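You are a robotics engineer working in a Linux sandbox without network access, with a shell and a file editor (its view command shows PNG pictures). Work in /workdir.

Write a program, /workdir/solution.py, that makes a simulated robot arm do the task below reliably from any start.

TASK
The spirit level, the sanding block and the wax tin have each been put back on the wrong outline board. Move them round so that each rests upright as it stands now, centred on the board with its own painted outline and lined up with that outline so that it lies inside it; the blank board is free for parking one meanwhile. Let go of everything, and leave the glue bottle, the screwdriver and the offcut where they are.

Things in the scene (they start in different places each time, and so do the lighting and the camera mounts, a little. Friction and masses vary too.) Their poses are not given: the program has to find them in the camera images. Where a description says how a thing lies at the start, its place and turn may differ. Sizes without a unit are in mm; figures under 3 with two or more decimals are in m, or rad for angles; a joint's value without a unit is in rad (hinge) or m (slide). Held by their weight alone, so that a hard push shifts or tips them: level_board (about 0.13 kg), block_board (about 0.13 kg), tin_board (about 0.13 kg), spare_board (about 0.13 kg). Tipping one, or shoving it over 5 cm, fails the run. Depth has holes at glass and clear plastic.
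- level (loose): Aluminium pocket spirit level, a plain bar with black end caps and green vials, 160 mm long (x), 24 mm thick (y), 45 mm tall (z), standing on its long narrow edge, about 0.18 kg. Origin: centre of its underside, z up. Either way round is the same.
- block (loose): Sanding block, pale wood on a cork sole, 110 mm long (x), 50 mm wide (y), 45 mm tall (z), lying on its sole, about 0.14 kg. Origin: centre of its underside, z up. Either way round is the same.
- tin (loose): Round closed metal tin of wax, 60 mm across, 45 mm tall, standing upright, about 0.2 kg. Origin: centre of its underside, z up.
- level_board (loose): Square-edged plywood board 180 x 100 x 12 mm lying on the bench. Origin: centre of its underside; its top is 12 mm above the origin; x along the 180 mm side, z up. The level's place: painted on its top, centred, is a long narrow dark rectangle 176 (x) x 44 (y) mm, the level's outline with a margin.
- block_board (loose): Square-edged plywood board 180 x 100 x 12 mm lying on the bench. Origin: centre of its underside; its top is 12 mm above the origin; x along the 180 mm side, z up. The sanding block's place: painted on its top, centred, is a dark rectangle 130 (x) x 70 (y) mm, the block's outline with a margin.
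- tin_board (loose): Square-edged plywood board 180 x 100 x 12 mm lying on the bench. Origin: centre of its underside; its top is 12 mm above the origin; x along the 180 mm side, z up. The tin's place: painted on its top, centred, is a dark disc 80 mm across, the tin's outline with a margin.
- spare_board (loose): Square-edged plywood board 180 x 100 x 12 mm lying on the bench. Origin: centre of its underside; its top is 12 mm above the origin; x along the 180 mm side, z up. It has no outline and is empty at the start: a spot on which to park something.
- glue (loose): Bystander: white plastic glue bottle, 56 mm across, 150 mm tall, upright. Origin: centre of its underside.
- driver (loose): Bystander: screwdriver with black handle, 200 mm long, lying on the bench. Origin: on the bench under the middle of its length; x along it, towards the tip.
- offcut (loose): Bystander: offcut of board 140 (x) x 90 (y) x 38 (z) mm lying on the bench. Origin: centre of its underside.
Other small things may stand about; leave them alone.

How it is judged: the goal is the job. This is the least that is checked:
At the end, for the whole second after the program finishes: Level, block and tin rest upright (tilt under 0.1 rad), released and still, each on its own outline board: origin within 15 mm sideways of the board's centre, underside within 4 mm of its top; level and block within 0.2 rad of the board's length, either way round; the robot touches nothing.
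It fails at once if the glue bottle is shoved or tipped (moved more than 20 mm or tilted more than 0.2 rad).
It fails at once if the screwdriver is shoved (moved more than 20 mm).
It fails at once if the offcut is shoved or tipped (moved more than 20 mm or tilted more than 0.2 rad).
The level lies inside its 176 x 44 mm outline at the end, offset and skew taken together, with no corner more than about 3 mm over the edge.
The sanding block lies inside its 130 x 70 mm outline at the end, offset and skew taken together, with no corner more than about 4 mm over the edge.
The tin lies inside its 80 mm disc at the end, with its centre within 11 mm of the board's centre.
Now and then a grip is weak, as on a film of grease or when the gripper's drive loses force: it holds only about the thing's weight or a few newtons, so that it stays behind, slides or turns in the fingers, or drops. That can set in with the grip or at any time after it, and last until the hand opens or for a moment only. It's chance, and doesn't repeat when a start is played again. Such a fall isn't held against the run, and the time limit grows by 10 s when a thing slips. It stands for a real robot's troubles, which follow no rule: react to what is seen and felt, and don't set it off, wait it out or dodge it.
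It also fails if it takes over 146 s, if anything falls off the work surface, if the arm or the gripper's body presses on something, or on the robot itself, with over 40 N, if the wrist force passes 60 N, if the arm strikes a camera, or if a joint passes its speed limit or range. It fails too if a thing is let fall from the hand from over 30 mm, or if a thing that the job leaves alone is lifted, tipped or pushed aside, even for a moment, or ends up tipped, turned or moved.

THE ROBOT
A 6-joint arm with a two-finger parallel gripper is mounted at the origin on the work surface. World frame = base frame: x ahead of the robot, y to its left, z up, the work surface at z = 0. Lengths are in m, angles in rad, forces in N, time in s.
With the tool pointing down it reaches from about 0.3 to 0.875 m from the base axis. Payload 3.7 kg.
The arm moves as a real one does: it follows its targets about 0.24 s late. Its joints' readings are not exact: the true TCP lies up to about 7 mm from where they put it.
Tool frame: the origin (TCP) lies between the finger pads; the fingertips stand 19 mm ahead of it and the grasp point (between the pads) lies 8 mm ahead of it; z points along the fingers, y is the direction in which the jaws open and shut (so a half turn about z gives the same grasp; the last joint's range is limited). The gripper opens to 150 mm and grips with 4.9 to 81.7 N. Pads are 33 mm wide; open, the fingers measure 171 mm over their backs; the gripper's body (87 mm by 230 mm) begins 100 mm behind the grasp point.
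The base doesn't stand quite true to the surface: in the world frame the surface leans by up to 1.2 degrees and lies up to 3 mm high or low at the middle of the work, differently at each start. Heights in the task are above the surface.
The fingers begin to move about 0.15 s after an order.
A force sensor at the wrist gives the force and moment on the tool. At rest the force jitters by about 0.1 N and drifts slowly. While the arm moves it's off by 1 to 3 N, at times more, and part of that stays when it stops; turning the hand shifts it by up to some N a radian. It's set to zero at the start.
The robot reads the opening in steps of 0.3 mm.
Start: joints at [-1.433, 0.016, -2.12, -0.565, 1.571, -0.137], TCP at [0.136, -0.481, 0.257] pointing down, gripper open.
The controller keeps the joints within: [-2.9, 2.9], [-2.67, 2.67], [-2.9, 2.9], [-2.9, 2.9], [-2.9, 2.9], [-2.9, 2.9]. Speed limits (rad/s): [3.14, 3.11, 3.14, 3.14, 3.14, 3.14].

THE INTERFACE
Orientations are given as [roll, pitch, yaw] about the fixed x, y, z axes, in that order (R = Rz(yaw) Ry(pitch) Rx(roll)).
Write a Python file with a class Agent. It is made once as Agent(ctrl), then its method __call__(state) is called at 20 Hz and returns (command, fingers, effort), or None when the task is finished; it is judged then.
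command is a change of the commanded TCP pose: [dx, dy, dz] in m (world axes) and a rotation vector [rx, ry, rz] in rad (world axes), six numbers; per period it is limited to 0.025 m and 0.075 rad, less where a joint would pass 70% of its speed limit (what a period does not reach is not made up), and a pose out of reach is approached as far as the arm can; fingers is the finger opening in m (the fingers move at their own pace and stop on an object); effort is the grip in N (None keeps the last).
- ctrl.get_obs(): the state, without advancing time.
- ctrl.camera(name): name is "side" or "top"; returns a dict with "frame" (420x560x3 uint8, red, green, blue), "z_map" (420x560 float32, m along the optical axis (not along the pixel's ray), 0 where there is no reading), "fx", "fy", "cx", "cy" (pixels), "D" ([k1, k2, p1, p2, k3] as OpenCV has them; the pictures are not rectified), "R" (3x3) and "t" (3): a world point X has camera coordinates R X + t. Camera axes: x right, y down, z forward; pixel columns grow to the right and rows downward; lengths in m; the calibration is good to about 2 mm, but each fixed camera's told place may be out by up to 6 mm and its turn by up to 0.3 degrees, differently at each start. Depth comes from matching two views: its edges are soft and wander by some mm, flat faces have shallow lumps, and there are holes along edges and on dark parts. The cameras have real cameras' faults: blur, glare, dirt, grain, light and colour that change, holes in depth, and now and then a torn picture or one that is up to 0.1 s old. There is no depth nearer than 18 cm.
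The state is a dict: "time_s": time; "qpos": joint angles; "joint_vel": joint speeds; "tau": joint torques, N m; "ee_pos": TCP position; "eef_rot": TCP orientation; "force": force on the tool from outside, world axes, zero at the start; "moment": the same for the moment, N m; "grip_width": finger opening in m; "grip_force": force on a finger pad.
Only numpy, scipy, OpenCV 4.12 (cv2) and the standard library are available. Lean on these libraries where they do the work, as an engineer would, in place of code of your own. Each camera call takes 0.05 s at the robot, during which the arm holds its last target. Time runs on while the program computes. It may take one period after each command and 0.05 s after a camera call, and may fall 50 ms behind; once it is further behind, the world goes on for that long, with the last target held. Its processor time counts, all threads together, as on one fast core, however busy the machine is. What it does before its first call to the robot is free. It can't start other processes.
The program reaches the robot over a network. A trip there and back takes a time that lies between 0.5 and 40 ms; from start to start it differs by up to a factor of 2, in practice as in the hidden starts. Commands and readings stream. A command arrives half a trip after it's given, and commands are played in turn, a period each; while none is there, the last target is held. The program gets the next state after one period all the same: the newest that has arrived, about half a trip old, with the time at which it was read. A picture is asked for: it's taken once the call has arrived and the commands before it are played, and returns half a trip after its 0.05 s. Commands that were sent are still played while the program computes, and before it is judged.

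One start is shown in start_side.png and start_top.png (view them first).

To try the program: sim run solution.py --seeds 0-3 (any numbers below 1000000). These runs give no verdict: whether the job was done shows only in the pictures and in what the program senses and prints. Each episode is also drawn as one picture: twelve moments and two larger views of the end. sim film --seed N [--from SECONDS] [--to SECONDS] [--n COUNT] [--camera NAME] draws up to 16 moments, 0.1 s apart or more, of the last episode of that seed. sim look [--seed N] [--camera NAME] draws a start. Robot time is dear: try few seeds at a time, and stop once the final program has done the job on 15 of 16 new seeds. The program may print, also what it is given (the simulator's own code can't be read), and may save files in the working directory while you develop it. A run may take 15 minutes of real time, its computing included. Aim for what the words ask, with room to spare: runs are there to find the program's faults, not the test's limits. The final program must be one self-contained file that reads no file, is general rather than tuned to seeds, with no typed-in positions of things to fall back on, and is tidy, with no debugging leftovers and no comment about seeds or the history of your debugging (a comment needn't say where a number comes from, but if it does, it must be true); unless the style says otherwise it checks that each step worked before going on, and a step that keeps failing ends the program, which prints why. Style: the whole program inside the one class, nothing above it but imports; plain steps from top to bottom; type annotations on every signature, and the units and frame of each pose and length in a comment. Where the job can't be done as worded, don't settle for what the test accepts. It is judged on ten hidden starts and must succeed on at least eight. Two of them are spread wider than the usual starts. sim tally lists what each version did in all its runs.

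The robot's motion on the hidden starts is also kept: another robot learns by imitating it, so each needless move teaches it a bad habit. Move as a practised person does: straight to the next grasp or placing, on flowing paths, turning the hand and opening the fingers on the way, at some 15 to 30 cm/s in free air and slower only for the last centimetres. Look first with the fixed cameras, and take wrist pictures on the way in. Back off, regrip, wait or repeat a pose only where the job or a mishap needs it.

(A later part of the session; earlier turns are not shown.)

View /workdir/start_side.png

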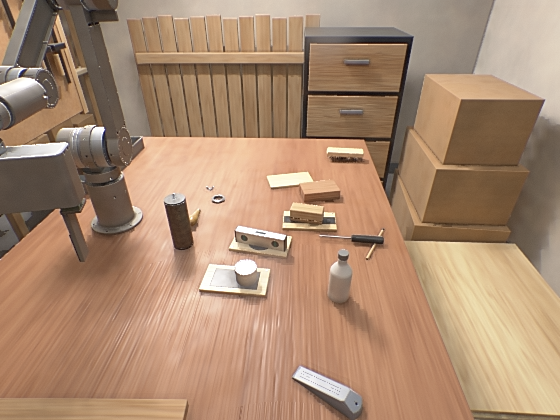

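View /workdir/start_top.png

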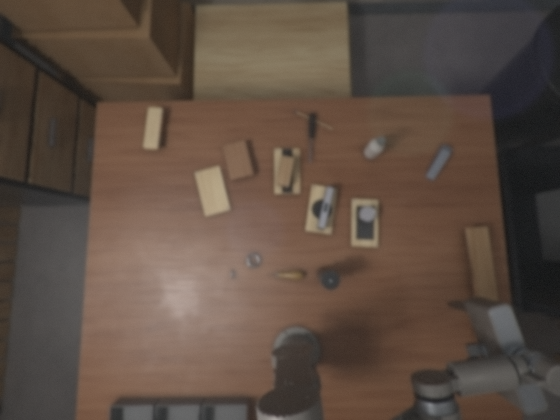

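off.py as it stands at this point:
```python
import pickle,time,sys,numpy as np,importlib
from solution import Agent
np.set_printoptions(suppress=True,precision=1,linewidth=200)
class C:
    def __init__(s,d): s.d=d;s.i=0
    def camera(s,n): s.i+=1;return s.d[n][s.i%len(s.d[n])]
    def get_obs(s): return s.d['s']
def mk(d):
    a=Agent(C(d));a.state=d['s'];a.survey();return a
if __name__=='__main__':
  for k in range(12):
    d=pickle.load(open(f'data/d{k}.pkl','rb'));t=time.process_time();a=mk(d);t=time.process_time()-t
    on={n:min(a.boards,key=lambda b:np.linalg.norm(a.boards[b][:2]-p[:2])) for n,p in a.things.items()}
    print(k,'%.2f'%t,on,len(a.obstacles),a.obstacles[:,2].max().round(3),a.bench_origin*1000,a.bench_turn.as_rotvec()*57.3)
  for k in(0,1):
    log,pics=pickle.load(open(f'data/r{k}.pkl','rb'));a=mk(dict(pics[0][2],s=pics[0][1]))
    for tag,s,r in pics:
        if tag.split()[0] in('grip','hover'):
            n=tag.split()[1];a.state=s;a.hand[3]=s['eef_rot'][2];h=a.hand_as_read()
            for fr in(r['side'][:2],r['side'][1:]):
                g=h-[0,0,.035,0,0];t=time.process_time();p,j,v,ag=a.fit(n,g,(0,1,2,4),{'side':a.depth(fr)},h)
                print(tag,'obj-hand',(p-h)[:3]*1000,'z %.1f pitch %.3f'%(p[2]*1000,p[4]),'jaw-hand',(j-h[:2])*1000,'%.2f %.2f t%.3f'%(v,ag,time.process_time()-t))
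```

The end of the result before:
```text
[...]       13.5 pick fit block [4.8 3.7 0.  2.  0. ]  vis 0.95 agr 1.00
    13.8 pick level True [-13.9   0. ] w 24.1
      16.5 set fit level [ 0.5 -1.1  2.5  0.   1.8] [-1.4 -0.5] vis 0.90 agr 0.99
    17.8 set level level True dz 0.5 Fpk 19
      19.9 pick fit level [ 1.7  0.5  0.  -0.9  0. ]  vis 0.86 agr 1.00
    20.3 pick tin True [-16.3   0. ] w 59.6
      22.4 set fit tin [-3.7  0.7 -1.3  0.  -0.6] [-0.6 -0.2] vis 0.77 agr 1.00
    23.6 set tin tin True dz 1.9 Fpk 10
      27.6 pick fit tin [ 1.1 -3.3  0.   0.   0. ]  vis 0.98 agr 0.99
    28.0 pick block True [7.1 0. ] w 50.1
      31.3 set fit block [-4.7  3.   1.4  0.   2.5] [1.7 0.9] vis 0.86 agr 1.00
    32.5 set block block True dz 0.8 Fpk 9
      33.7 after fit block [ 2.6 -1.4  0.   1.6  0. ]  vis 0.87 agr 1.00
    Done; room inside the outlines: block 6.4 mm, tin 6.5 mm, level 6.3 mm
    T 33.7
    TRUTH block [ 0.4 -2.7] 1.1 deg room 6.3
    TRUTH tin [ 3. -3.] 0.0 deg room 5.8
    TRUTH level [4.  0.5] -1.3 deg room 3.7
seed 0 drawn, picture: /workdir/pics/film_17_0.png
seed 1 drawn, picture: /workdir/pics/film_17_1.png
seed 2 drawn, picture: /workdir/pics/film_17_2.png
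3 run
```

```bash
cd /workdir; cat > an.py <<'E'
from off import *
import glob,cv2,os
def loadrun(k):
    ev=[pickle.load(open(f'data/v{k}/p{i}.pkl','rb')) for i in range(len(glob.glob(f'data/v{k}/p*.pkl')))]
    log=pickle.load(open(f'data/v{k}/log.pkl','rb'))
    class C2:
        i={'top':0,'side':0}
        def camera(s,n): f=ev[n=='side']['f'];s.i[n]+=1;return f[(s.i[n]-1)%len(f)]
        def get_obs(s): return ev[0]['s']
    a=Agent(C2());a.state=ev[0]['s'];a.survey();return a,ev,log
if __name__=='__main__':
  # temporal scatter
  for cam in('top','side'):
    S={}
    for k in range(6):
        d=pickle.load(open(f'data/d{k}.pkl','rb'));a=mk(d)
        for kind,p in a.solids():
            r=np.array([a.fit(kind,p,(0,1,3),{cam:f['z_map']})[0]-p for f in d[cam]])[:,[0,1,3]]*[1e3,1e3,57.3]
            S.setdefault(kind,[]).append(np.r_[r.var(0,ddof=1),r.mean(0)**2])
    for k,v in S.items():print(cam,k,'temporal sd | mean rms',np.sqrt(np.mean(v,0)))
  T=[]
  for k in(1,0,2):
    a,ev,log=loadrun(k);row=[]
    for e in ev:
        if e['tag']=='set':
            a.state=e['s'];a.hand=e['hand'];a.bench_origin=e['org'];a.things=e['things'];h=a.hand_as_read();n=e['held']
            dp=a.depth(e['f']);g=h-[0,0,.035,0,0];p,j,v,ag=a.fit(n,g,(0,1,2,4),{'side':dp},h)
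            u=a.project('side',p[None,:3]+[0,0,.04])[0].astype(int)
            im=cv2.resize(e['f'][-1]['frame'][...,::-1],None,fx=5,fy=5,interpolation=cv2.INTER_CUBIC)
            tips=np.array([*j,h[2]-.019,h[3],0]);hf=(a.SIZE[n][1]+.0105)/2
            for kk,pp in((n,p),('finger',a.shifted(tips,0,hf)),('finger',a.shifted(tips,0,-hf))):
                c=a.corners(kk,pp)
                if kk=='tin': c=np.array([p[:3]+[.03*np.cos(t),.03*np.sin(t),z] for t in np.arange(0,6.3,.2) for z in(0,.045)])
                uv=(a.project('side',c)+.5)*5-.5;cv2.polylines(im,[cv2.convexHull(np.int32(uv))],True,(0,255,0),1)
            row.append(im[u[1]*5-225:u[1]*5+225,u[0]*5-225:u[0]*5+225])
    T.append(np.hstack(row[:4]))
  cv2.imwrite('a.png',np.vstack(T))
E
OMP_NUM_THREADS=1 python3 an.py
```

View /workdir/a.png

```text
top block temporal sd | mean rms [0.5 0.6 0.5 0.1 0.2 0.1]
top tin temporal sd | mean rms [0.5 0.8 0.  0.1 0.2 0. ]
top level temporal sd | mean rms [0.8 0.5 0.4 0.1 0.  0.1]
top board temporal sd | mean rms [0.9 0.9 0.7 0.8 1.1 0.7]
side block temporal sd | mean rms [0.9 1.7 1.5 2.  3.  3. ]
side tin temporal sd | mean rms [0.7 1.4 0.  1.2 1.9 0. ]
side level temporal sd | mean rms [0.6 0.8 0.9 0.9 1.3 1.5]
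side board temporal sd | mean rms [1.2 0.9 1.  1.4 1.  1.3]
```

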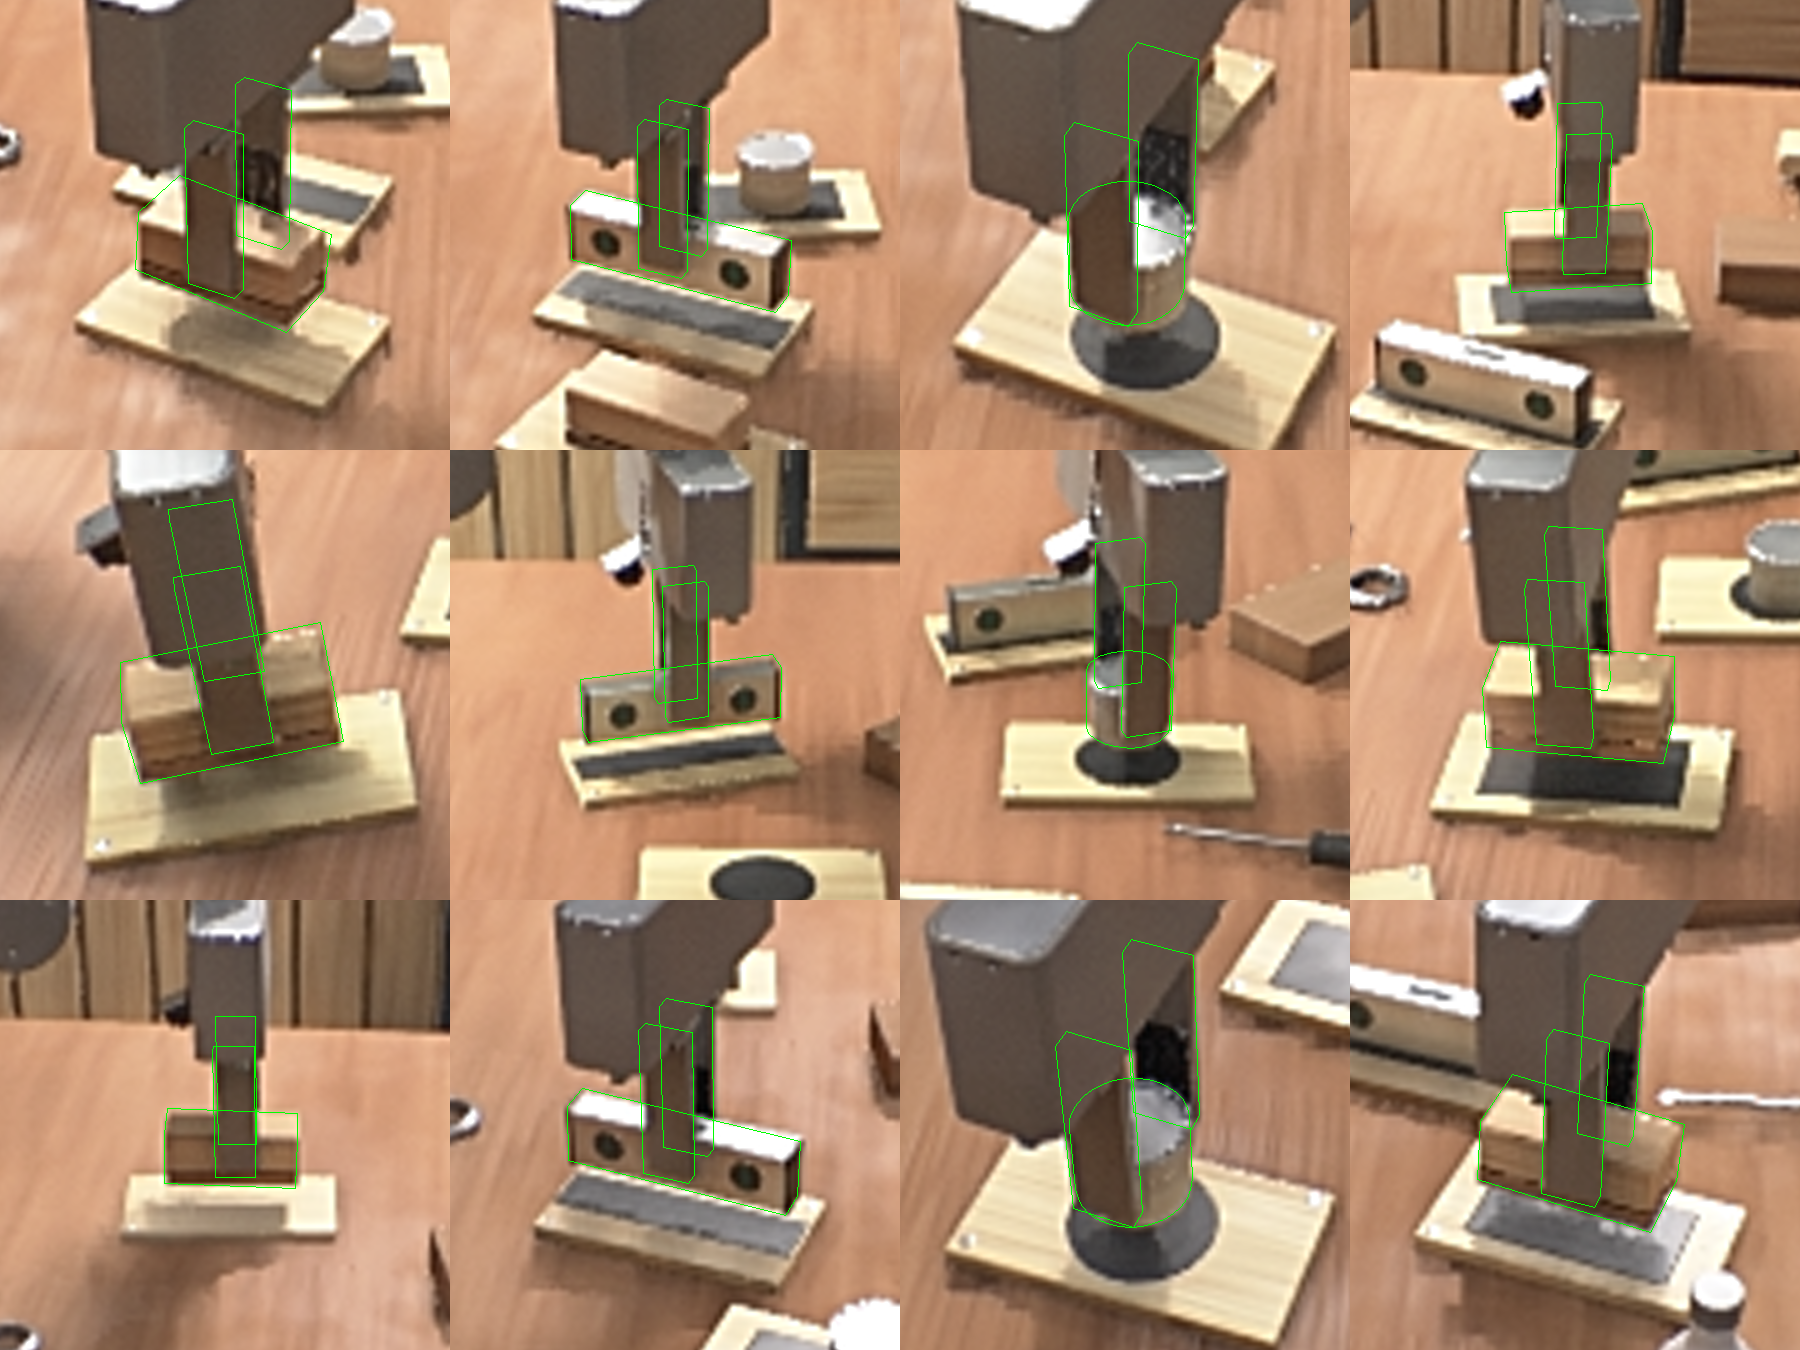

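```bash
cd /workdir; cat > an2.py <<'E'
from an import *
Agent.SIZE['body']=np.array([.055,.23,.12])
T=[]
for k in(1,0,2):
    a,ev,log=loadrun(k);org=a.bench_origin.copy();print('run',k)
    def H(s): return np.r_[a.bench_turn.inv().apply(s['ee_pos']-org),s['eef_rot'][2],0]
    for e in ev:
        if e['tag'] in('pick','after') and e['cam']=='top':
            h=H(e['s']);P=a.points('top',a.depth(e['f'])).reshape(-1,3);l=a.local(h,P);m=(abs(l[:,0])<.015)&(abs(l[:,1])>.06)&(abs(l[:,1])<.1)&(abs(P[:,2]-h[2]-.21)<.03)
            top=np.median(P[m,2]);g=h.copy();g[2]=top-.12
            p,_,v,ag=a.fit('body',g,(0,1,3),{'top':a.depth(e['f'])})
            print('  body at',h[:2]*1e3,'top-tcp %.1f'%((top-h[2])*1e3),'d',(p-g)[[0,1,3]]*[1e3,1e3,57.3],'%.2f %.2f'%(v,ag))
            u=a.project('top',p[None,:3]+[0,0,.12])[0].astype(int);im=cv2.resize(e['f'][-1]['frame'][...,::-1],None,fx=4,fy=4,interpolation=cv2.INTER_CUBIC)
            uv=(a.project('top',a.corners('body',p)[1::2])+.5)*4-.5;cv2.polylines(im,[cv2.convexHull(np.int32(uv))],True,(0,255,0),1);T.append(im[u[1]*4-200:u[1]*4+200,u[0]*4-200:u[0]*4+200])
    start={n:p.copy() for n,p in a.things.items()};d={'top':a.depth(ev[-2]['f'])};gr={};rel={}
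    for i in range(1,len(log)):
        if log[i][3] and not log[i-1][3]: gr.setdefault(log[i][3],[]).append(H(log[i][0]))
        if log[i-1][3] and not log[i][3]: rel.setdefault(log[i-1][3],[]).append(H(log[i+2][0]))
    a.things={n:a.raised(a.boards[n],.012) for n in a.THINGS}
    for n in a.THINGS:
        p=a.fit(n,a.things[n],(0,1,3),d)[0];r=rel[n][-1]
        print('  ',n,'pick at',gr[n][0][:2]*1e3,'obj-hand',a.local(gr[n][0],start[n])*1e3,'z %.1f'%(gr[n][-1][2]*1e3),'| place at',r[:2]*1e3,'obj-hand',a.local(r,p)*1e3,'z %.1f'%(r[2]*1e3),'yaw %.0f dyaw %.1f'%(r[3]*57.3,57.3*a.wrap(p[3]-r[3])))
cv2.imwrite('a.png',np.vstack([np.hstack(T[i:i+4]) for i in(0,4,8)]))
E
OMP_NUM_THREADS=1 python3 an2.py
```

View /workdir/a.png

```text
run 1
  body at [ 574.9 -282.9] top-tcp 208.9 d [-1.5  0.2  0.4] 0.57 0.97
  body at [597.8 291.9] top-tcp 210.7 d [ 3.7  2.1 -1.4] 0.45 0.99
  body at [546.2 -50.9] top-tcp 208.0 d [ 0.7  0.2 -0.4] 0.55 0.97
  body at [589.9 284.2] top-tcp 206.3 d [ 2.6  0.8 -1.7] 0.56 0.94
   block pick at [544.4 120.8] obj-hand [-0.3  0.5] z 48.1 | place at [590.  284.7] obj-hand [ 0.1 -2.6] z 47.1 yaw 9 dyaw -1.1
   tin pick at [597.8 292.5] obj-hand [4.4 0.9] z 48.2 | place at [ 587.1 -285.7] obj-hand [ 0.4 -0.4] z 49.4 yaw -19 dyaw -0.7
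   level pick at [ 574.8 -282.9] obj-hand [2.9 2. ] z 48.2 | place at [531.3 122.7] obj-hand [4.6 0.2] z 47.6 yaw -19 dyaw -0.3
run 0
  body at [625.8 148.9] top-tcp 207.6 d [ 1.6 -1.8 -1.6] 0.53 0.96
  body at [519.6 -47.5] top-tcp 207.1 d [-0.5 -1.2 -0.2] 0.50 1.00
  body at [ 355.3 -226.7] top-tcp 207.4 d [-3.8 -1.7 -0.4] 0.45 0.99
  body at [509.5 -51.6] top-tcp 202.1 d [-0.8 -0.6 -0.1] 0.55 0.97
   block pick at [559.1 349.5] obj-hand [-0.1  0.1] z 47.6 | place at [509.7 -51.4] obj-hand [-1.8  1.2] z 46.9 yaw -3 dyaw -2.1
   tin pick at [519.4 -48. ] obj-hand [-1.2 -0.6] z 47.6 | place at [632.2 159.5] obj-hand [ 2.  -2.1] z 48.9 yaw 18 dyaw -16.4
   level pick at [625.8 149.4] obj-hand [-1.4  2.5] z 47.7 | place at [557.9 356.9] obj-hand [ 1.3 -0.6] z 47.0 yaw 18 dyaw -0.3
run 2
  body at [ 511.1 -338.7] top-tcp 209.0 d [ 2.7 -2.1  0.2] 0.52 0.98
  body at [ 660.1 -129.3] top-tcp 212.2 d [ 4.1  0.6 -0.2] 0.55 0.95
  body at [481.2 392.4] top-tcp 211.0 d [ 6.6  5.9 -1. ] 0.49 0.93
  body at [ 643.3 -129.9] top-tcp 207.5 d [3.3 0.4 0.4] 0.58 0.92
   block pick at [525.7  49.1] obj-hand [-0.3  0.2] z 47.9 | place at [ 644. -130.] obj-hand [-2.2 -1.9] z 47.8 yaw -18 dyaw 0.9
   tin pick at [ 660.8 -130. ] obj-hand [ 4.5 -0.6] z 47.8 | place at [ 521.  -331.6] obj-hand [ 2.4 -3.1] z 48.9 yaw -16 dyaw 1.8
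   level pick at [ 510.9 -338.6] obj-hand [5.6 0.2] z 47.7 | place at [522.1  47. ] obj-hand [ 8.9 -0.4] z 47.4 yaw -16 dyaw -1.3
```

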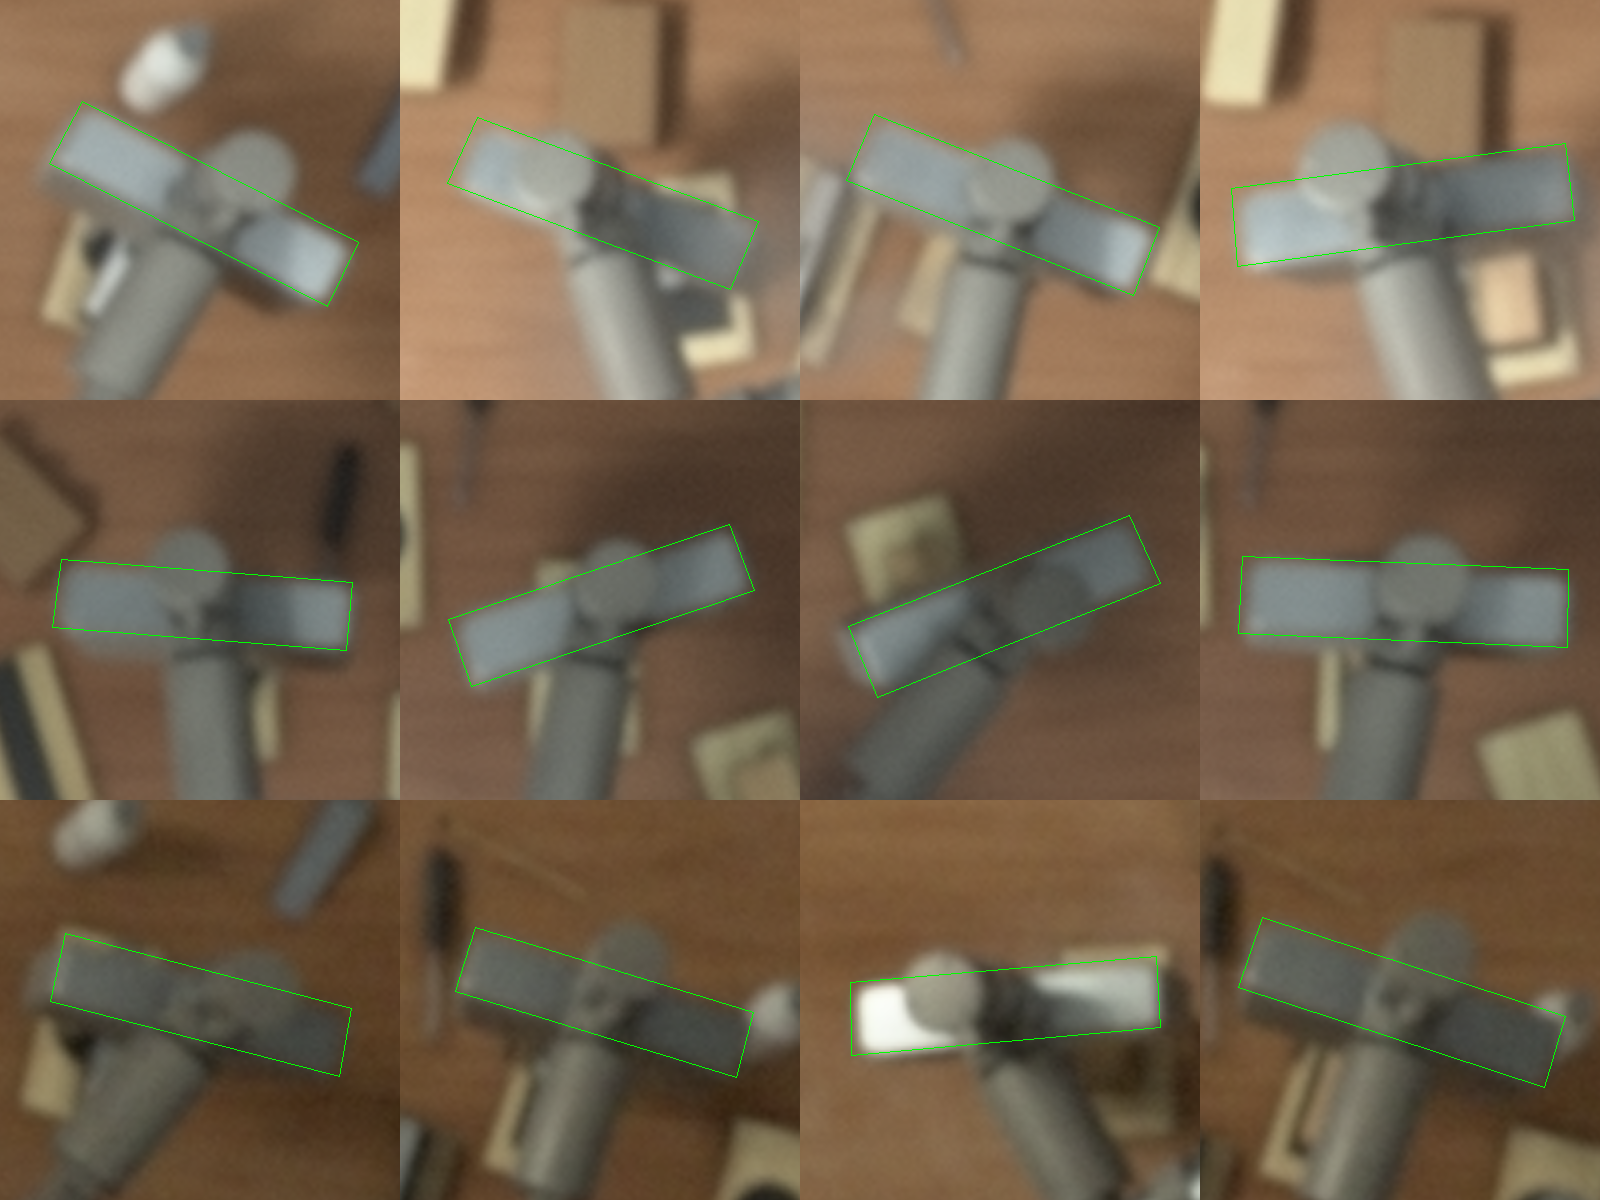

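```bash
cd /workdir; cat > an3.py <<'E'
from an import *
def cases(k):
    a,ev,log=loadrun(k);org=a.bench_origin.copy()
    def H(s): return np.r_[a.bench_turn.inv().apply(s['ee_pos']-org),s['eef_rot'][2],0]
    start={n:p.copy() for n,p in a.things.items()};d={'top':a.depth(ev[-2]['f'])};gr={};rel={}
    for i in range(1,len(log)):
        if log[i][3] and not log[i-1][3]: gr.setdefault(log[i][3],[]).append(H(log[i][0]))
        if log[i-1][3] and not log[i][3]: rel.setdefault(log[i-1][3],[]).append(H(log[i+2][0]))
    a.things={n:a.raised(a.boards[n],.012) for n in a.THINGS};fin={n:a.fit(n,a.things[n],(0,1,3),d)[0] for n in a.THINGS}
    for n in a.THINGS:
        e=[e for e in ev if e['tag']=='set' and e['held']==n and e['cam']=='side'][-1];h=H(e['s']);a.things=e['things']
        yield a,n,e,h,fin[n][:2]-rel[n][-1][:2]+h[:2],gr[n][-1],rel[n][-1]
if __name__=='__main__':
  R={}
  for k in map(int,sys.argv[1:]):
    for a,n,e,h,tr,g,r in cases(k):
        dp={'side':a.depth(e['f'])};gs=h-[0,0,g[2]-.012,0,0]
        for nm,fr in(('xyzp',(0,1,2,4)),('xyz',(0,1,2)),('xy',(0,1))):
            p=a.fit(n,gs,fr,dp,h)[0];R.setdefault(nm,[]).append(np.r_[p[:2]-tr,p[2]-gs[2],p[4]*.0573]*1e3)
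  for nm,r in R.items(): r=np.array(r);print(nm,'mean',r.mean(0),'rms',np.sqrt((r**2).mean(0)));print(r.T)
E
OMP_NUM_THREADS=1 python3 an3.py 0 1 2
cat > prof.py <<'E'
import pickle,sys,numpy as np
np.set_printoptions(suppress=True,precision=1,linewidth=200)
log=pickle.load(open(f'data/v{sys.argv[1]}/log.pkl','rb'));t0,t1=map(float,sys.argv[2:4])
for a,b in zip(log,log[1:]):
    s=b[0]
    if t0<=s['time_s']<=t1: print('%.2f'%s['time_s'],b[4],s['ee_pos']*1e3,'v %.0f'%(np.linalg.norm(s['ee_pos']-a[0]['ee_pos'])/max(s['time_s']-a[0]['time_s'],1e-3)*1e3),s['force'],'w %.1f g %.1f'%(s['grip_width']*1e3,s['grip_force']))
E
python3 prof.py 0 7.8 10.6; python3 prof.py 1 10.2 11.9;python3 prof.py 1 13.6 16
```

```text
xyzp mean [-1.   1.3  1.5  2.1] rms [3.9 2.7 2.3 4. ]
[[ 1.6 -8.2 -2.   3.2 -4.8  4.1  1.7 -1.2 -3. ]
 [-1.4  2.5 -1.1  5.8  3.2 -1.3  2.2  2.6 -0.5]
 [ 1.9 -1.   2.2 -1.3  2.4  3.1  2.3 -0.6  4.2]
 [ 1.7  9.4 -0.1 -2.6  5.8  0.7  2.5 -0.2  2. ]]
xyz mean [-0.1  1.4  1.2  0. ] rms [2.9 2.1 1.7 0. ]
[[ 1.9 -5.2 -1.5  2.5 -2.3  4.2  2.6 -1.1 -1.9]
 [-1.4  1.2  2.3  3.3  2.5 -1.   2.4  2.6  0.4]
 [ 1.   0.2  0.7  0.4  2.1  2.7  0.9 -0.4  3.3]
 [ 0.   0.   0.   0.   0.   0.   0.   0.   0. ]]
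xy mean [-0.1  2.3  0.   0. ] rms [2.8 2.5 0.  0. ]
[[ 1.8 -4.9 -2.1  2.4 -2.2  4.4  2.7 -1.2 -1.6]
 [-0.2  1.8  1.5  3.4  2.9  1.9  3.3  2.6  3.2]
 [ 0.   0.   0.   0.   0.   0.   0.   0.   0. ]
 [ 0.   0.   0.   0.   0.   0.   0.   0.   0. ]]
7.81 carry [438.6 -11.1 112.2] v 280 [-0.9  3.3  0.8] w 50.1 g 17.9
7.86 carry [433.8 -24.3 112.2] v 280 [-1.1  3.2 -1.9] w 50.1 g 17.9
7.91 carry [429.1 -37.4 112.3] v 280 [-0.4  1.8  0.2] w 50.1 g 17.9
7.96 carry [424.3 -50.6 112.4] v 280 [ 1.3  4.  -0.2] w 50.1 g 17.9
8.01 carry [419.5 -63.7 112.4] v 280 [-1.3  3.4  0.2] w 50.1 g 17.9
8.06 carry [414.8 -76.8 112.5] v 280 [-1.4  5.2 -1.3] w 50.1 g 17.1
8.11 carry [410.  -90.  112.6] v 279 [ 0.   3.  -0.4] w 50.1 g 11.5
8.16 carry [ 405.3 -103.1  112.6] v 279 [ 1.6  1.5 -1.7] w 50.1 g 18.0
8.21 carry [ 400.6 -116.1  112.6] v 277 [ 0.3  3.9 -3.1] w 50.1 g 18.0
8.26 carry [ 396.  -129.   112.4] v 274 [-0.4  2.  -1.7] w 50.1 g 18.0
8.31 carry [ 391.6 -141.8  112.4] v 270 [-1.4  3.7 -0.1] w 50.1 g 18.0
8.36 carry [ 387.3 -154.3  111.9] v 264 [-0.8  2.3 -1.3] w 50.1 g 18.0
8.41 carry [ 383.  -166.3  110.8] v 256 [1.7 1.2 0.2] w 50.1 g 18.0
8.46 carry [ 378.8 -177.6  109. ] v 244 [ 0.7  2.  -1.8] w 50.1 g 18.0
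8.51 carry [ 374.9 -188.   106.7] v 227 [ 0.5  1.5 -1.4] w 50.1 g 18.0
8.56 carry [ 371.4 -197.2  103.9] v 205 [-0.4  2.3 -1.6] w 50.1 g 18.0
8.61 carry [ 368.4 -205.   100.6] v 179 [-0.   2.6 -2.2] w 50.1 g 18.0
8.66 carry [ 365.8 -211.    96.9] v 151 [-1.   1.7 -1.9] w 50.1 g 18.0
8.71 carry [ 363.7 -215.5   93.1] v 125 [ 0.   1.1 -1.9] w 50.1 g 18.0
8.76 carry [ 362.1 -218.7   89.5] v 100 [ 0.9  1.6 -1.6] w 50.1 g 18.0
8.81 set [ 360.9 -220.7   86.4] v 79 [ 0.7  1.5 -1.6] w 50.1 g 18.0
8.86 set [ 360.1 -222.1   83.9] v 60 [ 0.1  1.1 -1.2] w 50.1 g 18.0
8.91 set [ 359.4 -222.9   81.9] v 45 [-0.6  1.8 -2.2] w 50.1 g 18.0
8.96 set [ 359.1 -223.4   80.4] v 33 [-0.2  2.2 -1.4] w 50.1 g 18.0
9.01 set [ 358.9 -223.9   79.2] v 26 [-0.2  2.1 -1.8] w 50.1 g 18.0
9.18 set [ 358.3 -224.5   75.4] v 22 [ 0.4  2.2 -1.1] w 50.1 g 18.0
9.23 set [ 358.1 -224.5   74.7] v 15 [ 0.4  2.3 -1. ] w 50.1 g 18.0
9.28 set [ 358.  -224.6   74.2] v 10 [ 0.5  2.4 -1.2] w 50.1 g 18.0
9.33 set [ 358.1 -224.8   73.8] v 9 [ 0.2  2.2 -0.9] w 50.1 g 18.0
9.38 set [ 358.3 -225.    73.1] v 15 [-0.4  2.1 -0.9] w 50.1 g 18.0
9.43 set [ 358.5 -225.3   72. ] v 25 [ 0.2  2.4 -0.6] w 50.1 g 18.0
9.48 set [ 358.8 -225.6   70.1] v 38 [ 0.1  2.6 -1.1] w 50.1 g 18.0
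9.53 set [ 358.9 -225.7   67.6] v 51 [-0.2  2.4 -1.2] w 50.1 g 18.0
9.58 set [ 359.1 -225.9   64.6] v 59 [ 0.1  3.  -0.1] w 50.1 g 18.0
9.63 set [ 359.2 -226.    61.5] v 63 [-0.1  2.  -1.2] w 50.1 g 18.0
9.68 set [ 359.3 -226.    58.4] v 61 [ 0.7  1.8 -1.2] w 50.1 g 18.0
9.73 set [ 359.3 -226.1   55.8] v 54 [ 0.7  2.1 -1.3] w 50.1 g 18.0
9.78 set [ 359.4 -226.2   53.6] v 43 [ 0.3  1.9 -0.6] w 50.1 g 18.0
9.83 set [ 360.  -226.7   52.6] v 26 [-4.4  7.8 21.3] w 50.1 g 18.0
9.88 set [ 360.9 -227.6   52.4] v 26 [-4.7  7.6 24.1] w 50.1 g 18.0
9.93 set [ 361.4 -228.1   52.1] v 15 [-6.8 10.  32.2] w 50.1 g 18.0
9.98 set [ 361.5 -228.2   52.1] v 3 [-5.9  8.4 26.8] w 50.1 g 18.0
10.03 set [ 361.5 -228.1   52.2] v 2 [3.  0.5 8.2] w 50.1 g 18.0
10.08 set [ 360.7 -227.5   51.6] v 22 [1.3 1.9 0. ] w 52.7 g 0.0
10.13 pick [ 360.1 -227.    51.3] v 17 [ 0.3  2.2 -0.1] w 59.6 g 0.0
10.18 pick [ 360.  -226.9   51.4] v 5 [0.3 2.4 0.3] w 67.6 g 0.0
10.23 pick [ 359.9 -226.8   51.7] v 5 [0.4 2.1 0.4] w 76.3 g 0.0
10.28 pick [ 359.8 -226.8   51.9] v 5 [ 0.8  1.9 -0. ] w 85.2 g 0.0
10.33 pick [ 359.7 -226.7   52.2] v 6 [ 0.7  1.9 -0.2] w 93.6 g 0.0
10.38 pick [ 359.4 -226.5   52.6] v 10 [ 0.6  2.  -0.2] w 97.7 g 0.0
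10.43 pick [ 359.2 -226.3   53.5] v 19 [0.3 2.2 0.2] w 99.2 g 0.0
10.48 pick [ 359.1 -226.2   55.2] v 35 [ 1.   1.8 -0.5] w 99.8 g 0.0
10.53 pick [ 359.1 -226.2   58.1] v 57 [ 0.5  1.7 -1.1] w 99.8 g 0.0
10.58 pick [ 359.3 -226.3   62.1] v 80 [ 0.6  2.7 -0.9] w 99.8 g 0.0
10.22 pick [ 570.6 -260.9  128.7] v 230 [-3.3  0.5  0.1] w 73.9 g 0.0
10.27 pick [ 571.  -265.7  118.7] v 222 [-3.3 -0.8 -0.9] w 73.9 g 0.0
10.32 pick [ 571.3 -269.8  109.1] v 209 [-1.8 -1.7 -0.4] w 73.9 g 0.0
10.37 pick [ 571.6 -273.2  100.1] v 192 [-1.4 -2.  -1.4] w 73.9 g 0.0
10.42 pick [ 572.1 -276.    91.9] v 172 [-1.9  0.   0.4] w 73.9 g 0.0
10.47 pick [ 572.6 -278.1   84.6] v 154 [-0.7  0.1 -0.3] w 73.9 g 0.0
10.52 pick [ 572.8 -279.5   77.7] v 140 [-1.4 -1.2  0.1] w 73.9 g 0.0
10.57 pick [ 572.9 -280.4   71.4] v 127 [-1.7 -1.1 -0. ] w 73.9 g 0.0
10.62 pick [ 572.9 -280.9   65.8] v 113 [-1.  -1.4 -0.3] w 73.9 g 0.0
10.67 pick [ 572.8 -281.1   60.9] v 98 [-0.8 -1.2  1. ] w 73.9 g 0.0
10.72 pick [ 572.6 -281.2   56.8] v 82 [-1.5 -0.8  0.9] w 73.9 g 0.0
10.77 pick [ 572.5 -281.2   53.7] v 63 [-2.5 -0.8  0.2] w 73.9 g 0.0
10.82 pick [ 572.4 -281.2   51.5] v 44 [-2.  -1.1 -0.4] w 73.9 g 0.0
10.87 pick [ 572.4 -281.3   50. ] v 29 [-2.1 -0.7 -0.2] w 73.9 g 0.0
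11.04 pick [ 572.6 -281.4   47.9] v 12 [-1.6 -0.4  0.1] w 69.1 g 0.0
11.09 pick [ 572.5 -281.4   47.6] v 6 [-1.6 -0.5 -0. ] w 61.7 g 0.0
11.14 pick [ 572.5 -281.4   47.3] v 5 [-2.1 -0.4  0.1] w 53.3 g 0.0
11.19 pick [ 572.5 -281.4   47.1] v 5 [-2.  -0.1 -0.1] w 44.7 g 0.0
11.24 pick [ 572.4 -281.4   46.9] v 4 [-1.7 -0.2 -0.2] w 36.1 g 0.0
11.29 pick [ 572.4 -281.3   46.8] v 3 [-1.4  0.2  0.2] w 27.1 g 0.3
11.34 carry [ 572.5 -281.3   46.8] v 1 [-2.3  0.4  0.7] w 23.8 g 17.9
11.39 carry [ 572.5 -281.3   46.8] v 0 [-3.   0.4  2.7] w 23.8 g 17.9
11.44 carry [ 572.5 -281.3   46.8] v 0 [-3.   0.4  2.6] w 23.8 g 17.9
11.49 carry [ 572.5 -281.3   46.8] v 0 [-3.3  0.6  3.1] w 23.8 g 17.9
11.54 carry [ 572.5 -281.3   46.8] v 0 [-3.2  0.6  2.9] w 23.8 g 17.9
11.59 carry [ 572.5 -281.3   46.8] v 0 [-2.  -0.   1.6] w 23.8 g 17.9
11.64 carry [ 572.1 -281.1   46.8] v 9 [-1.6 -0.8 -1. ] w 23.8 g 17.9
11.69 carry [ 571.4 -280.7   47.5] v 21 [-2.  -0.9 -2.2] w 23.8 g 17.9
11.74 carry [ 570.8 -280.4   49.6] v 44 [-1.3 -1.6 -2.8] w 23.8 g 17.9
11.79 carry [ 570.6 -280.2   53.2] v 74 [-2.3 -0.7 -2.8] w 23.8 g 17.9
11.84 carry [ 570.6 -280.2   58.5] v 105 [-2.3 -1.4 -2.2] w 23.8 g 17.9
11.89 carry [ 570.9 -279.8   64.8] v 126 [-1.4 -2.6 -3.1] w 23.8 g 17.9
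13.64 carry [533.1 110.9  96.3] v 124 [-2.8  0.5 -2.6] w 23.8 g 17.9
13.69 carry [532.3 114.   92.3] v 102 [-2.   0.6 -2.3] w 23.8 g 17.9
13.74 set [531.6 116.1  89. ] v 80 [-2.7  0.1 -2.1] w 23.8 g 17.9
13.79 set [531.2 117.5  86.4] v 58 [-2.6 -1.3 -1.9] w 23.8 g 17.9
13.84 set [531.1 118.4  84.7] v 39 [-2.5 -0.7 -2. ] w 23.8 g 17.9
13.89 set [531.1 119.1  83.7] v 25 [-2.1 -0.5 -2.2] w 23.8 g 17.9
13.94 set [531.3 119.6  82.9] v 19 [-2.5 -0.5 -1.8] w 23.8 g 17.9
13.99 set [531.3 119.9  82. ] v 18 [-2.4 -0.4 -1. ] w 23.8 g 17.9
14.04 set [531.4 120.2  81.1] v 19 [-2.1 -0.  -1.8] w 23.8 g 17.9
14.09 set [531.3 120.5  80.1] v 21 [-2.5 -0.3 -1.4] w 23.8 g 17.9
14.27 set [530.9 120.9  76.5] v 21 [-2.2 -1.  -2. ] w 23.8 g 17.9
14.32 set [530.9 121.   75.8] v 14 [-2.2 -0.4 -1.8] w 23.8 g 17.9
14.37 set [530.9 121.1  75.4] v 9 [-2.2 -0.5 -1.9] w 23.8 g 17.9
14.42 set [530.9 121.2  75. ] v 7 [-1.8 -0.4 -1.7] w 23.8 g 17.9
14.47 set [531.  121.3  74.5] v 11 [-1.7 -0.6 -1.3] w 23.8 g 17.9
14.52 set [530.9 121.5  73.5] v 21 [-1.8 -0.1 -1.1] w 23.8 g 17.9
14.57 set [530.5 121.7  71.8] v 35 [-1.7 -1.  -1.2] w 23.8 g 17.9
14.62 set [529.9 122.   69.5] v 48 [-2.  -0.9 -1.6] w 23.8 g 17.9
14.67 set [529.1 122.4  66.7] v 58 [-2.1 -0.8 -1.6] w 23.8 g 17.9
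14.72 set [528.3 122.7  63.8] v 61 [-2.1 -1.2 -2. ] w 23.8 g 17.9
14.77 set [527.5 123.   61. ] v 57 [-2.  -0.2 -1.3] w 23.8 g 17.9
14.82 set [526.9 123.2  58.8] v 47 [-2.4 -0.1 -1.6] w 23.8 g 17.9
14.87 set [526.6 123.4  57. ] v 36 [-2.4 -0.7 -2.8] w 23.8 g 17.9
14.92 set [526.4 123.5  55.7] v 26 [-2.1 -1.  -2.4] w 23.8 g 17.9
14.97 set [526.4 123.6  54.8] v 19 [-2.2 -0.5 -1.7] w 23.8 g 17.9
15.02 set [526.5 123.7  54. ] v 16 [-2.4 -0.9 -2.3] w 23.8 g 17.9
15.07 set [526.5 123.8  53.3] v 15 [-2.1 -0.3 -1.6] w 23.8 g 17.9
15.12 set [526.5 123.8  52.5] v 14 [-2.  -0.4 -1.7] w 23.8 g 17.9
15.17 set [526.5 123.8  51.8] v 15 [-2.4 -0.1 -1.8] w 23.8 g 17.9
15.22 set [527.  123.9  51.6] v 10 [-5.  -1.   8.4] w 23.8 g 17.9
15.27 set [527.5 124.   51.6] v 11 [-6.6 -0.9 13.9] w 23.8 g 18.0
15.32 set [528.  124.1  51.6] v 9 [-8.4 -1.  18.6] w 23.8 g 18.0
15.37 set [528.  124.1  51.6] v 1 [-7.7 -0.7 17.2] w 23.8 g 18.0
15.42 set [528.  124.1  51.6] v 1 [ 0.1 -0.8  6. ] w 23.8 g 18.0
15.47 set [527.5 124.   51.3] v 12 [-2.  -0.6 -0.1] w 25.9 g 0.0
15.52 pick [526.8 124.   50.9] v 16 [-2.4 -0.7  0. ] w 32.2 g 0.0
15.57 pick [526.5 123.9  50.9] v 6 [-1.9 -0.7  0. ] w 40.2 g 0.0
15.62 pick [526.4 123.9  51.1] v 4 [-1.6 -0.7  0.3] w 48.9 g 0.0
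15.67 pick [526.4 123.9  51.4] v 6 [-1.6 -0.6 -0.2] w 57.5 g 0.0
15.72 pick [526.5 123.9  51.7] v 7 [-1.7 -0.4  0.2] w 66.5 g 0.0
15.77 pick [526.5 123.9  52.2] v 10 [-1.7 -0.6  0. ] w 71.2 g 0.0
15.82 pick [526.4 123.8  53.1] v 18 [-1.8 -0.5 -0.2] w 73.0 g 0.0
15.87 pick [526.4 123.6  54.7] v 33 [-1.6 -0.  -0.9] w 73.6 g 0.0
15.92 pick [526.3 123.5  57.4] v 53 [-1.3 -0.3 -1.3] w 73.9 g 0.0
15.97 pick [526.4 123.5  61.2] v 77 [-2.   0.  -1.2] w 73.9 g 0.0
```

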